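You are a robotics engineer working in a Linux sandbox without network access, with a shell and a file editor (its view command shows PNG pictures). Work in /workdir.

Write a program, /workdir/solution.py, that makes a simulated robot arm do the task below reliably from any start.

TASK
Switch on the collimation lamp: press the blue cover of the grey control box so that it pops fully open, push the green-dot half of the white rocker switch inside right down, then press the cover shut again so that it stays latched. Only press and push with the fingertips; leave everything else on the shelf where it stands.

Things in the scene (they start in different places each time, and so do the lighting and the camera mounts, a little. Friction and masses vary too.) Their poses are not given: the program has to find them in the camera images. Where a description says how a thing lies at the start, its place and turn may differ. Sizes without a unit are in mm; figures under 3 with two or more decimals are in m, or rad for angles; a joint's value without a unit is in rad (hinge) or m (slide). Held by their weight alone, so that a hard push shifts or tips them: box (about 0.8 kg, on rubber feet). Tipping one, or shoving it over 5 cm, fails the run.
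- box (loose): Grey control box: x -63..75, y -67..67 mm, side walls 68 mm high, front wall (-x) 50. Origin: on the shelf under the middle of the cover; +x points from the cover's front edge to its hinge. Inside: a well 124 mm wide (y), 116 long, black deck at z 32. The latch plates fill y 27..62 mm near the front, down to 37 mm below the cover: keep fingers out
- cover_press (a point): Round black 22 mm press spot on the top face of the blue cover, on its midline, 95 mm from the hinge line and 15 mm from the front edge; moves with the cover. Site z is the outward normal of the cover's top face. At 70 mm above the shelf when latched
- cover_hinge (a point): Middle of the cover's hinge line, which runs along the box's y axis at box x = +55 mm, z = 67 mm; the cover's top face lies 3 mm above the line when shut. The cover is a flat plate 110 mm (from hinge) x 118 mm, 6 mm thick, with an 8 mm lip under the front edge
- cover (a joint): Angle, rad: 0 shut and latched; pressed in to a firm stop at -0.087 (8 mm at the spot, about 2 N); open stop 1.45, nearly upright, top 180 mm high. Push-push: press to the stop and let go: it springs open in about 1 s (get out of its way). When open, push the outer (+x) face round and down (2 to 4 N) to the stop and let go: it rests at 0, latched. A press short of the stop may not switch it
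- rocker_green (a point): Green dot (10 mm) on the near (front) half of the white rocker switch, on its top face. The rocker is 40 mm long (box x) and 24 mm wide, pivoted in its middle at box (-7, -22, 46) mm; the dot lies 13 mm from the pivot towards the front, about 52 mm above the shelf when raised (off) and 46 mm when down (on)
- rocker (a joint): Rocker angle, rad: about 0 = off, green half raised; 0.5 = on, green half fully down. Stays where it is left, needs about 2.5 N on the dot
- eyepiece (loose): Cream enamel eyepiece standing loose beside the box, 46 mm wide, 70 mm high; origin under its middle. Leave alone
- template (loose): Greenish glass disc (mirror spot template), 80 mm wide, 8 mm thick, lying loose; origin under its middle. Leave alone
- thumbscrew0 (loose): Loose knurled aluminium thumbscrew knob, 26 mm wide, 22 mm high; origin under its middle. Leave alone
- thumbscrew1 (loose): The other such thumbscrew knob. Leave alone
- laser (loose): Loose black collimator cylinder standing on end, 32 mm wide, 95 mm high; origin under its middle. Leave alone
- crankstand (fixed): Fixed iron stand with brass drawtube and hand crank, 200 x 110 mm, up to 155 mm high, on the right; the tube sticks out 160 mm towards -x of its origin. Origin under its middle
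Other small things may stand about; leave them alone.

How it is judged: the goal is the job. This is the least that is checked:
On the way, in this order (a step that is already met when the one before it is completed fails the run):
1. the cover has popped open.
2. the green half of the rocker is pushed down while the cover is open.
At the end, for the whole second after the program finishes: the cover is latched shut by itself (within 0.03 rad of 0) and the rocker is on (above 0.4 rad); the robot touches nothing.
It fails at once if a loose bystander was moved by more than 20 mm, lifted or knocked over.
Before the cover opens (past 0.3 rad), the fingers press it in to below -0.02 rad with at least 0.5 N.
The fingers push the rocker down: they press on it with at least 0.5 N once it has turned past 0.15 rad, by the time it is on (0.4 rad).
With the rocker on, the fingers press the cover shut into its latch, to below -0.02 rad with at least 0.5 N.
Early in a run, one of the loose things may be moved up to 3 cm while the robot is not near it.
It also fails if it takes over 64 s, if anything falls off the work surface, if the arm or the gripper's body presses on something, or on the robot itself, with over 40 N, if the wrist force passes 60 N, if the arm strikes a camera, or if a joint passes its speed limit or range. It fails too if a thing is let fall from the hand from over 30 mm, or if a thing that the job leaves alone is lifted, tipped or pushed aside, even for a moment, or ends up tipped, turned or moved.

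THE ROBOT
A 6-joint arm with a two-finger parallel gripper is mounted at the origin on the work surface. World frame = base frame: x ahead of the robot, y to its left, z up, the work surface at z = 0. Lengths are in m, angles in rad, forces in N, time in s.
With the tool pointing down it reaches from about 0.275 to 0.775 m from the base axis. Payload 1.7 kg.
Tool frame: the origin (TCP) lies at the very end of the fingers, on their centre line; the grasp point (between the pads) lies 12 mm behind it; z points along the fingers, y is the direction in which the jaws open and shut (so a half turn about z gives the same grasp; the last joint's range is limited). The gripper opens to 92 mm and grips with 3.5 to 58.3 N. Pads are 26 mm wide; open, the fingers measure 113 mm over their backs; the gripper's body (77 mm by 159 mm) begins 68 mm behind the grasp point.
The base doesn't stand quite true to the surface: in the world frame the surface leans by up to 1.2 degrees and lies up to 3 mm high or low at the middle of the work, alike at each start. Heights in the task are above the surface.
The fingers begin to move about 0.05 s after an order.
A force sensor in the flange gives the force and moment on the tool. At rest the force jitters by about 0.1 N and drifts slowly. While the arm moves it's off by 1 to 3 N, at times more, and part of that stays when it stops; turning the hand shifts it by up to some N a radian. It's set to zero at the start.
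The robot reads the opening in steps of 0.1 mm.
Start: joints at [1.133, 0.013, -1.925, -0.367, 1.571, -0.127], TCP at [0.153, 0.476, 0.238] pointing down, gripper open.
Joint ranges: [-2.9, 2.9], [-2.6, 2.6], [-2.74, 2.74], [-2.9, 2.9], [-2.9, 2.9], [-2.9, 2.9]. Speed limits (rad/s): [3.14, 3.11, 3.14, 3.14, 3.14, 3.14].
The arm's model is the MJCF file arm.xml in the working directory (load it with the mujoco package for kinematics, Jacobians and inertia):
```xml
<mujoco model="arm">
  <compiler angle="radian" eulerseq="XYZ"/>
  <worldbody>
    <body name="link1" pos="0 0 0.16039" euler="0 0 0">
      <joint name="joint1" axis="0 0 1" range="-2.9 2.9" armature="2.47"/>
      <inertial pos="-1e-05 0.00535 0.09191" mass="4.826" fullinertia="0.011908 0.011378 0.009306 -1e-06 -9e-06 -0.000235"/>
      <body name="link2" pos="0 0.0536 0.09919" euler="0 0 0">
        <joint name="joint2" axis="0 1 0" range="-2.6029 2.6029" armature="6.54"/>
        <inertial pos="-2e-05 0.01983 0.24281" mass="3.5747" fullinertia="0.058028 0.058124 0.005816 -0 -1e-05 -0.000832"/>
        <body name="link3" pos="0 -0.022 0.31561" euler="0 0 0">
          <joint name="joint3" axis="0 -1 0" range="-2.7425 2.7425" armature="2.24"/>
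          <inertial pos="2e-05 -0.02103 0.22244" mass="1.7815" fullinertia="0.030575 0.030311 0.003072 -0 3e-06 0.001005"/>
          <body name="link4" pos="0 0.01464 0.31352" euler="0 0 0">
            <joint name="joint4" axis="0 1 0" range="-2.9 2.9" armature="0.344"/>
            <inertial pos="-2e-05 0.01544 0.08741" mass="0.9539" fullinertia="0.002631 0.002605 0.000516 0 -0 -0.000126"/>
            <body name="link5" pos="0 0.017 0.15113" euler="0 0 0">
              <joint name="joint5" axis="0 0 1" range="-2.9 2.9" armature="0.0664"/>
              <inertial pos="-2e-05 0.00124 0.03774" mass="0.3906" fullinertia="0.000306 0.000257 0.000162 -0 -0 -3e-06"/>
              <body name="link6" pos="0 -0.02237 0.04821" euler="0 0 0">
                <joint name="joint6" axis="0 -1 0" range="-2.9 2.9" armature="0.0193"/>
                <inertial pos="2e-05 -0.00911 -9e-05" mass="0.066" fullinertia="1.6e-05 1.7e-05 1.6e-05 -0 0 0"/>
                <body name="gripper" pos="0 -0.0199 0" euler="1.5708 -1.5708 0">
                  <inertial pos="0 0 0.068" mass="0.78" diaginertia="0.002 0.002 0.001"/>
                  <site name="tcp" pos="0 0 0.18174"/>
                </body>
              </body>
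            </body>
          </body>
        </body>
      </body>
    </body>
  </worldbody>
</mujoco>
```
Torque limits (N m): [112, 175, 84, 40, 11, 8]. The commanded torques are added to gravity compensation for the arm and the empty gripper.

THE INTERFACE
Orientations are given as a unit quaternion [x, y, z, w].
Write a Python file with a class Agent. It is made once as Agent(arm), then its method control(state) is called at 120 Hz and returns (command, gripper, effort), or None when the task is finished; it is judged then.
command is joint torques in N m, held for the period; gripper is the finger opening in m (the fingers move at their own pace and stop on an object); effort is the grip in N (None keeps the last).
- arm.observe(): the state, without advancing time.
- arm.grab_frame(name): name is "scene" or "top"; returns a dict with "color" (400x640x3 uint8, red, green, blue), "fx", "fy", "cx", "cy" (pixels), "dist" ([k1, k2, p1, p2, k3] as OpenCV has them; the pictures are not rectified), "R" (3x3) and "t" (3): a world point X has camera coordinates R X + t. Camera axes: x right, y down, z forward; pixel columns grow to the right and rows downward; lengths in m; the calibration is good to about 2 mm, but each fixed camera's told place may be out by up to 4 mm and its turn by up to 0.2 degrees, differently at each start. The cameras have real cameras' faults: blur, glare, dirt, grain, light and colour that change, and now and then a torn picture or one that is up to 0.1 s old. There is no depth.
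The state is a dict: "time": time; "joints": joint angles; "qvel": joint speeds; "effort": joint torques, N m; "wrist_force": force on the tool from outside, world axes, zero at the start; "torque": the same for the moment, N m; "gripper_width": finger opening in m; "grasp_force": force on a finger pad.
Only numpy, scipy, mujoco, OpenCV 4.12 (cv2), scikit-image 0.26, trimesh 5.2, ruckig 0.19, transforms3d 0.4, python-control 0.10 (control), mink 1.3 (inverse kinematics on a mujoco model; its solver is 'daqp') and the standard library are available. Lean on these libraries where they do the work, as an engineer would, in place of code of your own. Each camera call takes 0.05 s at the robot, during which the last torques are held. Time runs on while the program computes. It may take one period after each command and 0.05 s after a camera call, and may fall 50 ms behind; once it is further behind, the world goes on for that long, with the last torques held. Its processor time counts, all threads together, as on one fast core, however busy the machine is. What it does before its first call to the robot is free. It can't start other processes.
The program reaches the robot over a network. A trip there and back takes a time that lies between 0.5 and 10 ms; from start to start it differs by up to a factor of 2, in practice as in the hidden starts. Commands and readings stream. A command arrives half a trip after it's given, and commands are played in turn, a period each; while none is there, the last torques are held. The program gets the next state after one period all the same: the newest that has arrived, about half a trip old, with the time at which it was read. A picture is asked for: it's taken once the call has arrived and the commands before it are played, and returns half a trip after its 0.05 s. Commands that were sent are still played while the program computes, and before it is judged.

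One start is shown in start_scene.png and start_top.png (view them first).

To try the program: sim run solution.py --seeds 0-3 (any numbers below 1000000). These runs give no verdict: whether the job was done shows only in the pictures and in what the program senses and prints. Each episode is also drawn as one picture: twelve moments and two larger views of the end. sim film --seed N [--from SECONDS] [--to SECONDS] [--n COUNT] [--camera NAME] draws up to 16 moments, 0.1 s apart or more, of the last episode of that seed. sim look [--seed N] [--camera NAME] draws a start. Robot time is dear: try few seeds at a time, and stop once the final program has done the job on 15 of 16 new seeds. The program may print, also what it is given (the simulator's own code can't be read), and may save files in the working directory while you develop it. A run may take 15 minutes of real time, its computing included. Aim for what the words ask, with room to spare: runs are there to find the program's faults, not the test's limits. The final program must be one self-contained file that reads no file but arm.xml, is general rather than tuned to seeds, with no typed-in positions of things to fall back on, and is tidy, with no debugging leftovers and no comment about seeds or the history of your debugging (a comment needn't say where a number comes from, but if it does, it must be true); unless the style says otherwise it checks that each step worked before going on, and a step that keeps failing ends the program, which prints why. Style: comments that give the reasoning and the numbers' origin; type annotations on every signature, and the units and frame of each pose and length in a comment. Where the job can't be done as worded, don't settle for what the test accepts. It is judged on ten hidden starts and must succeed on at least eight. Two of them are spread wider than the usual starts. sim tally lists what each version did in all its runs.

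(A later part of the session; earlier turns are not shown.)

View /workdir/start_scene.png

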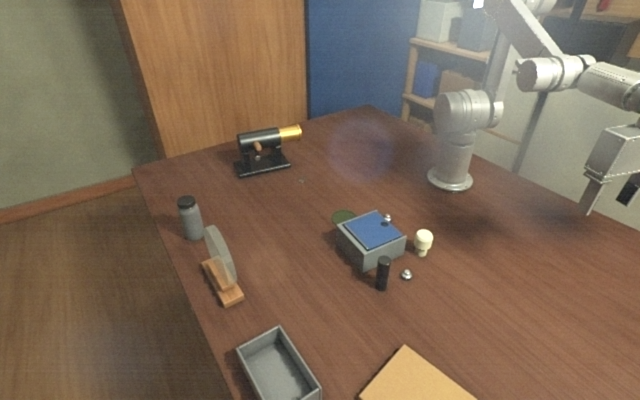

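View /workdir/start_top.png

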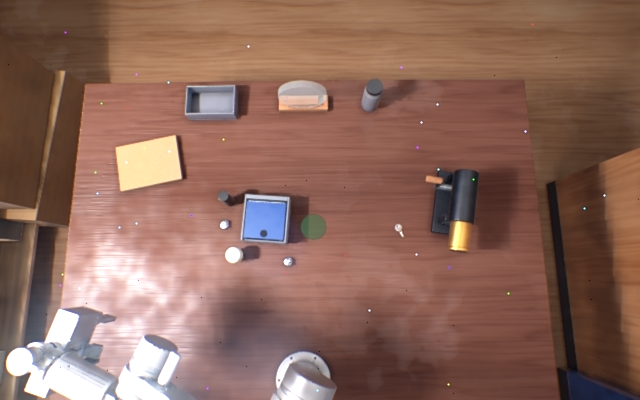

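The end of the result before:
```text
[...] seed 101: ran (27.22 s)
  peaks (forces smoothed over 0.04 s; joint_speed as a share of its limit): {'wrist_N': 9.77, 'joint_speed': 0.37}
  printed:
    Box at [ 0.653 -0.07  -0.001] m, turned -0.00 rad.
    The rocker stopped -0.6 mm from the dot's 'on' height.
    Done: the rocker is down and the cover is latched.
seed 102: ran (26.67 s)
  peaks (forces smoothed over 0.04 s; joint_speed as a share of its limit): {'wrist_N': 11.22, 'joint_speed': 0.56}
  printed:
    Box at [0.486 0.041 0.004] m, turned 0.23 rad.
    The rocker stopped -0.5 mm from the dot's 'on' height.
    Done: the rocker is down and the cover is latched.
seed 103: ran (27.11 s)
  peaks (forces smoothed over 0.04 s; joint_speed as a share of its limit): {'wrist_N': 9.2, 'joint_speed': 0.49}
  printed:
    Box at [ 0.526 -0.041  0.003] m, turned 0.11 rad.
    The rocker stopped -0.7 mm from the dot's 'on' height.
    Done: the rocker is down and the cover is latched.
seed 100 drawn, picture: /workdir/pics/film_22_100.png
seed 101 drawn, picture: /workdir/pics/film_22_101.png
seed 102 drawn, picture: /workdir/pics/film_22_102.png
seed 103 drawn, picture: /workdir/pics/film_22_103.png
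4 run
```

```bash
cd /workdir; sim run solution.py --seeds 104-109 | grep -v drawn
cat > dev/ends.py <<'E'
import sys,glob,cv2,numpy as np
# first frame | frame with cover open after the push | last frame | difference first-last
R=[]
for s in sys.argv[1:]:
    im=cv2.imread(sorted(glob.glob(f'/workdir/pics/film_*_{s}.png'))[-1])
    t=lambda k:im[k//4*225:k//4*225+225,k%4*300:k%4*300+300][50:200,60:260]
    T=[t(0),t(4),t(6),t(8),t(11),np.clip(cv2.absdiff(t(0),t(11))*3.,0,255).astype(np.uint8)]
    r=cv2.resize(np.hstack(T),None,fx=1.6,fy=1.6,interpolation=cv2.INTER_CUBIC);cv2.putText(r,s,(5,20),0,.7,(0,255,255),2);R.append(r)
cv2.imwrite('/workdir/dev/e.png',np.vstack(R))
E
python dev/ends.py 100 101 102 103 104; cp dev/e.png dev/e1.png;  python dev/ends.py 105 106 107 108 109
```

View /workdir/dev/e1.png

View /workdir/dev/e.png

```text
seed 104: ran (26.59 s)
  peaks (forces smoothed over 0.04 s; joint_speed as a share of its limit): {'wrist_N': 9.63, 'joint_speed': 0.48}
  printed:
    Box at [0.523 0.097 0.001] m, turned -0.19 rad.
    The rocker stopped -0.9 mm from the dot's 'on' height.
    Done: the rocker is down and the cover is latched.
seed 105: ran (26.93 s)
  peaks (forces smoothed over 0.04 s; joint_speed as a share of its limit): {'wrist_N': 9.83, 'joint_speed': 0.45}
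  printed:
    Box at [0.526 0.164 0.009] m, turned -0.13 rad.
    The rocker stopped -0.6 mm from the dot's 'on' height.
    Done: the rocker is down and the cover is latched.
seed 106: ran (26.93 s)
  peaks (forces smoothed over 0.04 s; joint_speed as a share of its limit): {'wrist_N': 9.32, 'joint_speed': 0.52}
  printed:
    Box at [ 0.48  -0.066  0.001] m, turned 0.28 rad.
    The rocker stopped -1.0 mm from the dot's 'on' height.
    Done: the rocker is down and the cover is latched.
seed 107: ran (26.32 s)
  peaks (forces smoothed over 0.04 s; joint_speed as a share of its limit): {'wrist_N': 10.21, 'joint_speed': 0.6}
  printed:
    Box at [ 0.475  0.022 -0.001] m, turned -0.00 rad.
    The rocker stopped -0.4 mm from the dot's 'on' height.
    Done: the rocker is down and the cover is latched.
seed 108: ran (27.2 s)
  peaks (forces smoothed over 0.04 s; joint_speed as a share of its limit): {'wrist_N': 9.98, 'joint_speed': 0.55}
  printed:
    Box at [ 0.493 -0.04   0.003] m, turned -0.35 rad.
    The rocker stopped -1.0 mm from the dot's 'on' height.
    Done: the rocker is down and the cover is latched.
seed 109: ran (26.72 s)
  peaks (forces smoothed over 0.04 s; joint_speed as a share of its limit): {'wrist_N': 10.26, 'joint_speed': 0.5}
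  printed:
    Box at [ 0.525  0.027 -0.001] m, turned -0.21 rad.
    The rocker stopped -1.2 mm from the dot's 'on' height.
    Done: the rocker is down and the cover is latched.
6 run
```

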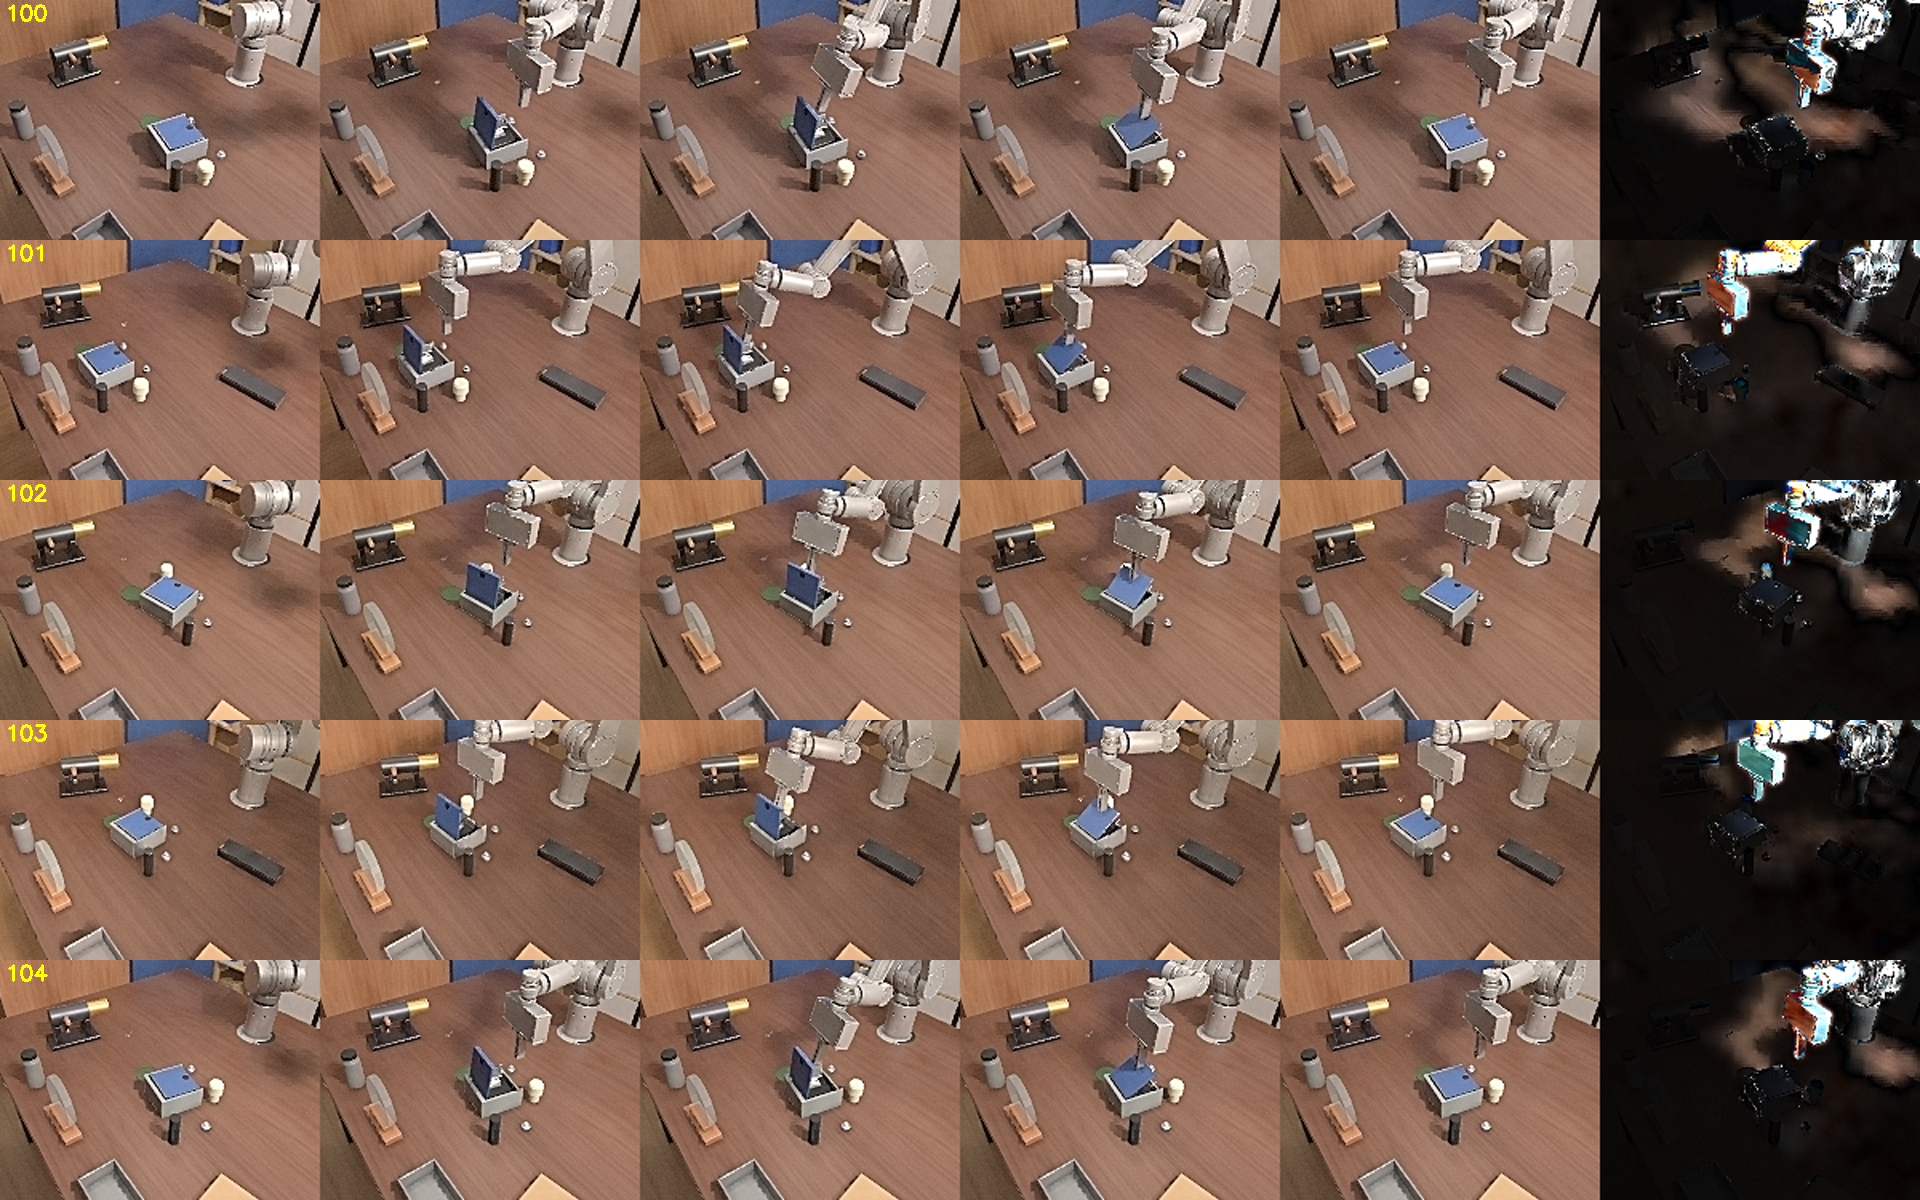

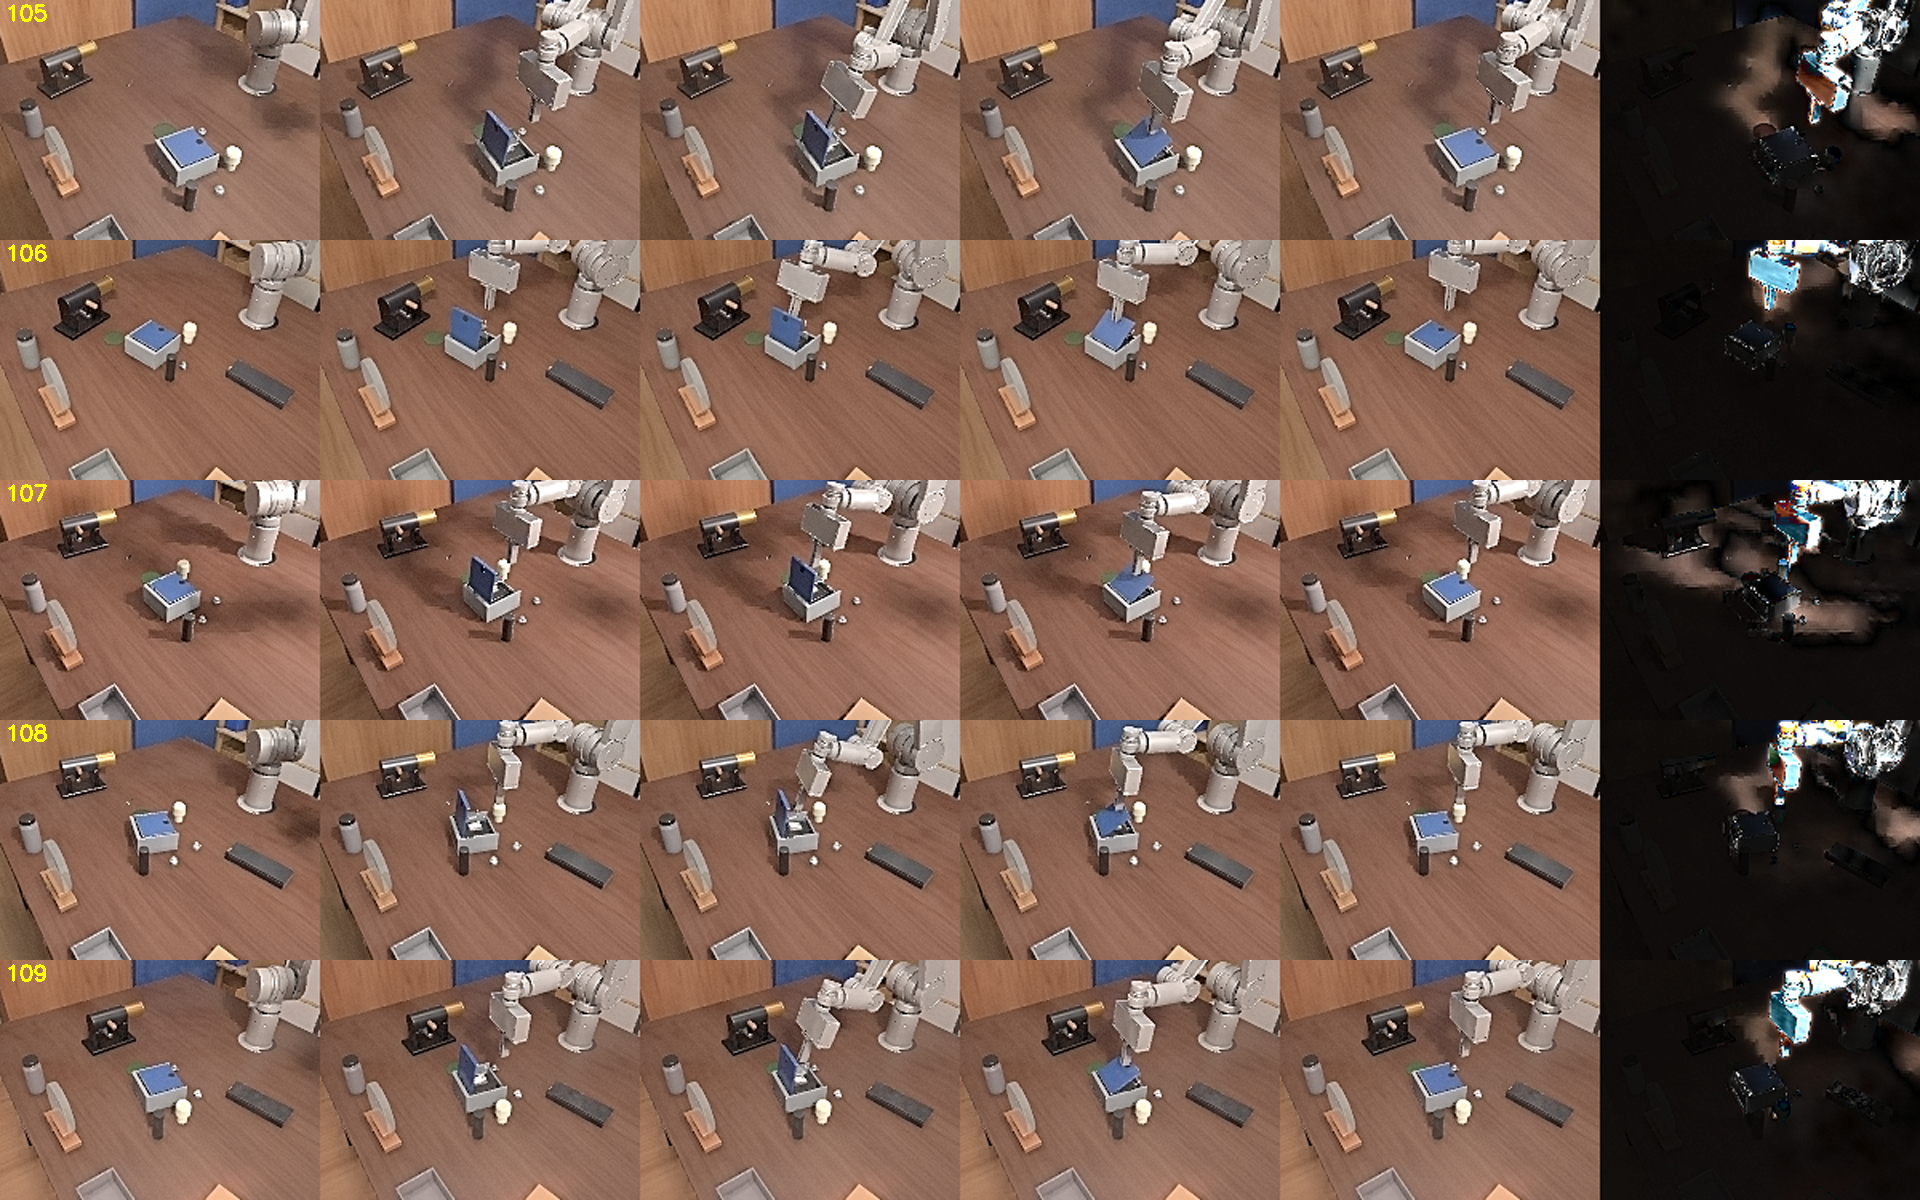

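```bash
cd /workdir; sim run solution.py --seeds 110-115 | grep -v drawn; python dev/ends.py 110 111 112 113 114 115; sim tally solution.py
```

View /workdir/dev/e.png

```text
seed 110: ran (26.29 s)
  peaks (forces smoothed over 0.04 s; joint_speed as a share of its limit): {'wrist_N': 9.71, 'joint_speed': 0.48}
  printed:
    Box at [ 0.516  0.069 -0.002] m, turned 0.47 rad.
    The rocker stopped -1.4 mm from the dot's 'on' height.
    Done: the rocker is down and the cover is latched.
seed 111: ran (27.38 s)
  peaks (forces smoothed over 0.04 s; joint_speed as a share of its limit): {'wrist_N': 9.22, 'joint_speed': 0.36}
  printed:
    Box at [ 0.588 -0.161 -0.002] m, turned 0.25 rad.
    The rocker stopped -1.1 mm from the dot's 'on' height.
    Done: the rocker is down and the cover is latched.
seed 112: ran (26.47 s)
  peaks (forces smoothed over 0.04 s; joint_speed as a share of its limit): {'wrist_N': 10.14, 'joint_speed': 0.54}
  printed:
    Box at [0.424 0.158 0.005] m, turned -0.40 rad.
    The rocker stopped -0.6 mm from the dot's 'on' height.
    Done: the rocker is down and the cover is latched.
seed 113: ran (27.26 s)
  peaks (forces smoothed over 0.04 s; joint_speed as a share of its limit): {'wrist_N': 10.93, 'joint_speed': 0.38}
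  printed:
    Box at [ 0.545 -0.112  0.002] m, turned 0.44 rad.
    The rocker stopped -0.7 mm from the dot's 'on' height.
    Done: the rocker is down and the cover is latched.
seed 114: ran (27.27 s)
  peaks (forces smoothed over 0.04 s; joint_speed as a share of its limit): {'wrist_N': 9.82, 'joint_speed': 0.43}
  printed:
    Box at [ 0.529 -0.199 -0.002] m, turned -0.06 rad.
    The rocker stopped -0.8 mm from the dot's 'on' height.
    Done: the rocker is down and the cover is latched.
seed 115: ran (27.28 s)
  peaks (forces smoothed over 0.04 s; joint_speed as a share of its limit): {'wrist_N': 10.36, 'joint_speed': 0.4}
  printed:
    Box at [ 0.615 -0.026  0.002] m, turned -0.20 rad.
    The rocker stopped -0.5 mm from the dot's 'on' height.
    Done: the rocker is down and the cover is latched.
6 run
version 1, dev/capture.py: 12 runs, on seeds 0-11; peak wrist force 0 N, highest fall 0 mm, largest shift of a thing to be left alone 0 mm
version 2, dev/logged.py: 1 runs, on seeds 0; peak wrist force 2 N, highest fall 0 mm, largest shift of a thing to be left alone 0 mm
version 3, dev/logged.py: 1 runs, on seeds 0; peak wrist force 10 N, highest fall 0 mm, largest shift of a thing to be left alone 0 mm
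version 4, dev/logged.py: 3 runs, on seeds 1,7,11; peak wrist force 9 N, highest fall 0 mm, largest shift of a thing to be left alone 0 mm
version 5, dev/faults.py: 1 runs, on seeds 9; peak wrist force 13 N, highest fall 0 mm, largest shift of a thing to be left alone 0 mm
version 6, solution.py as it stands: 16 runs, on seeds 100-115; peak wrist force 11 N, highest fall 0 mm, largest shift of a thing to be left alone 0 mm
```

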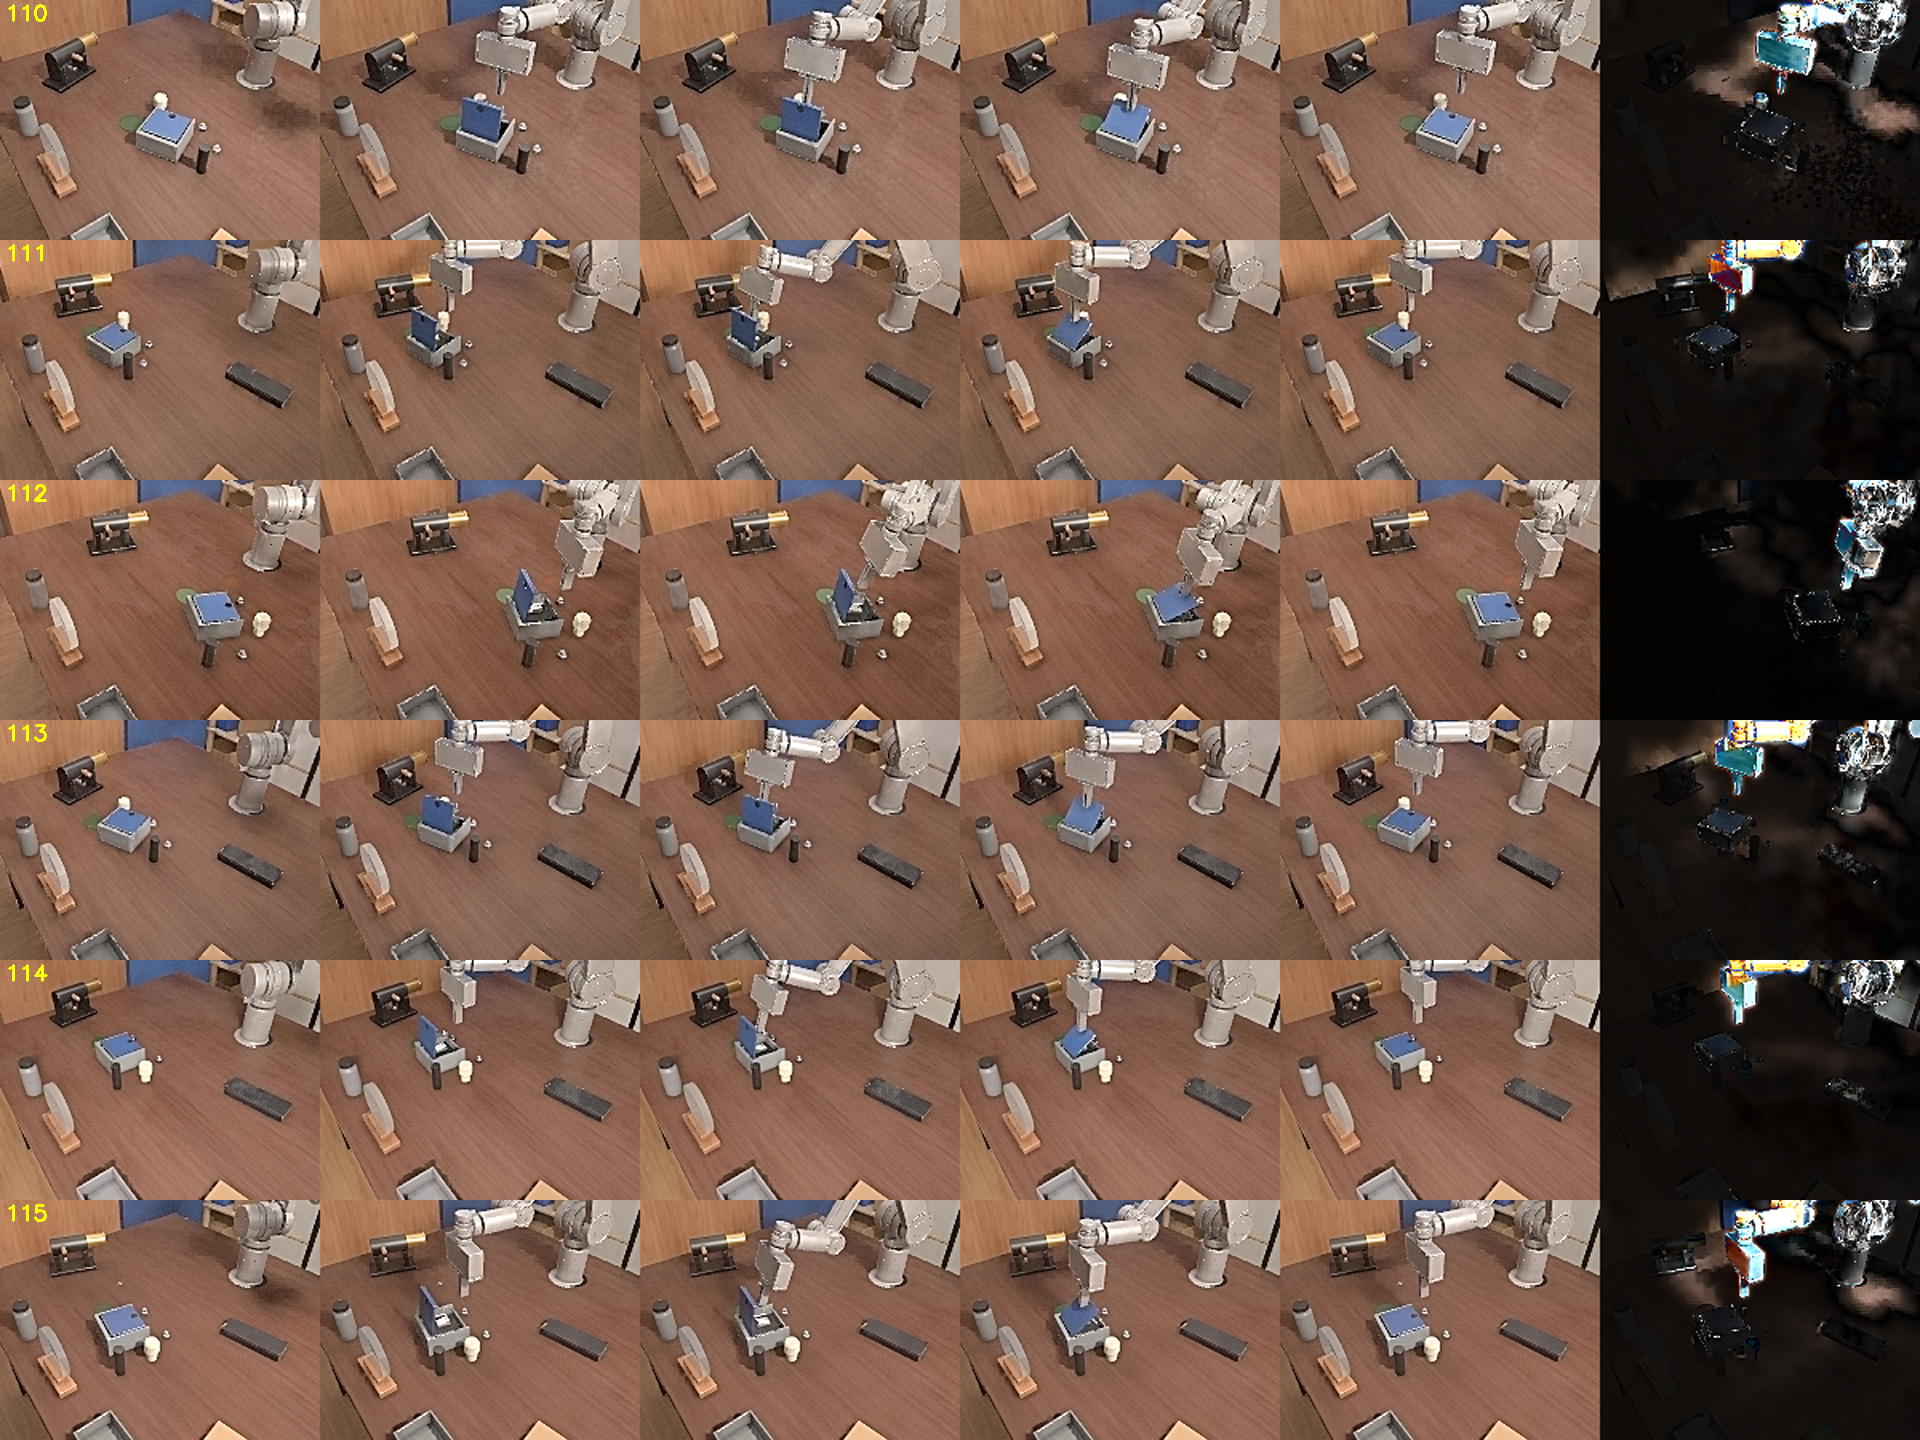

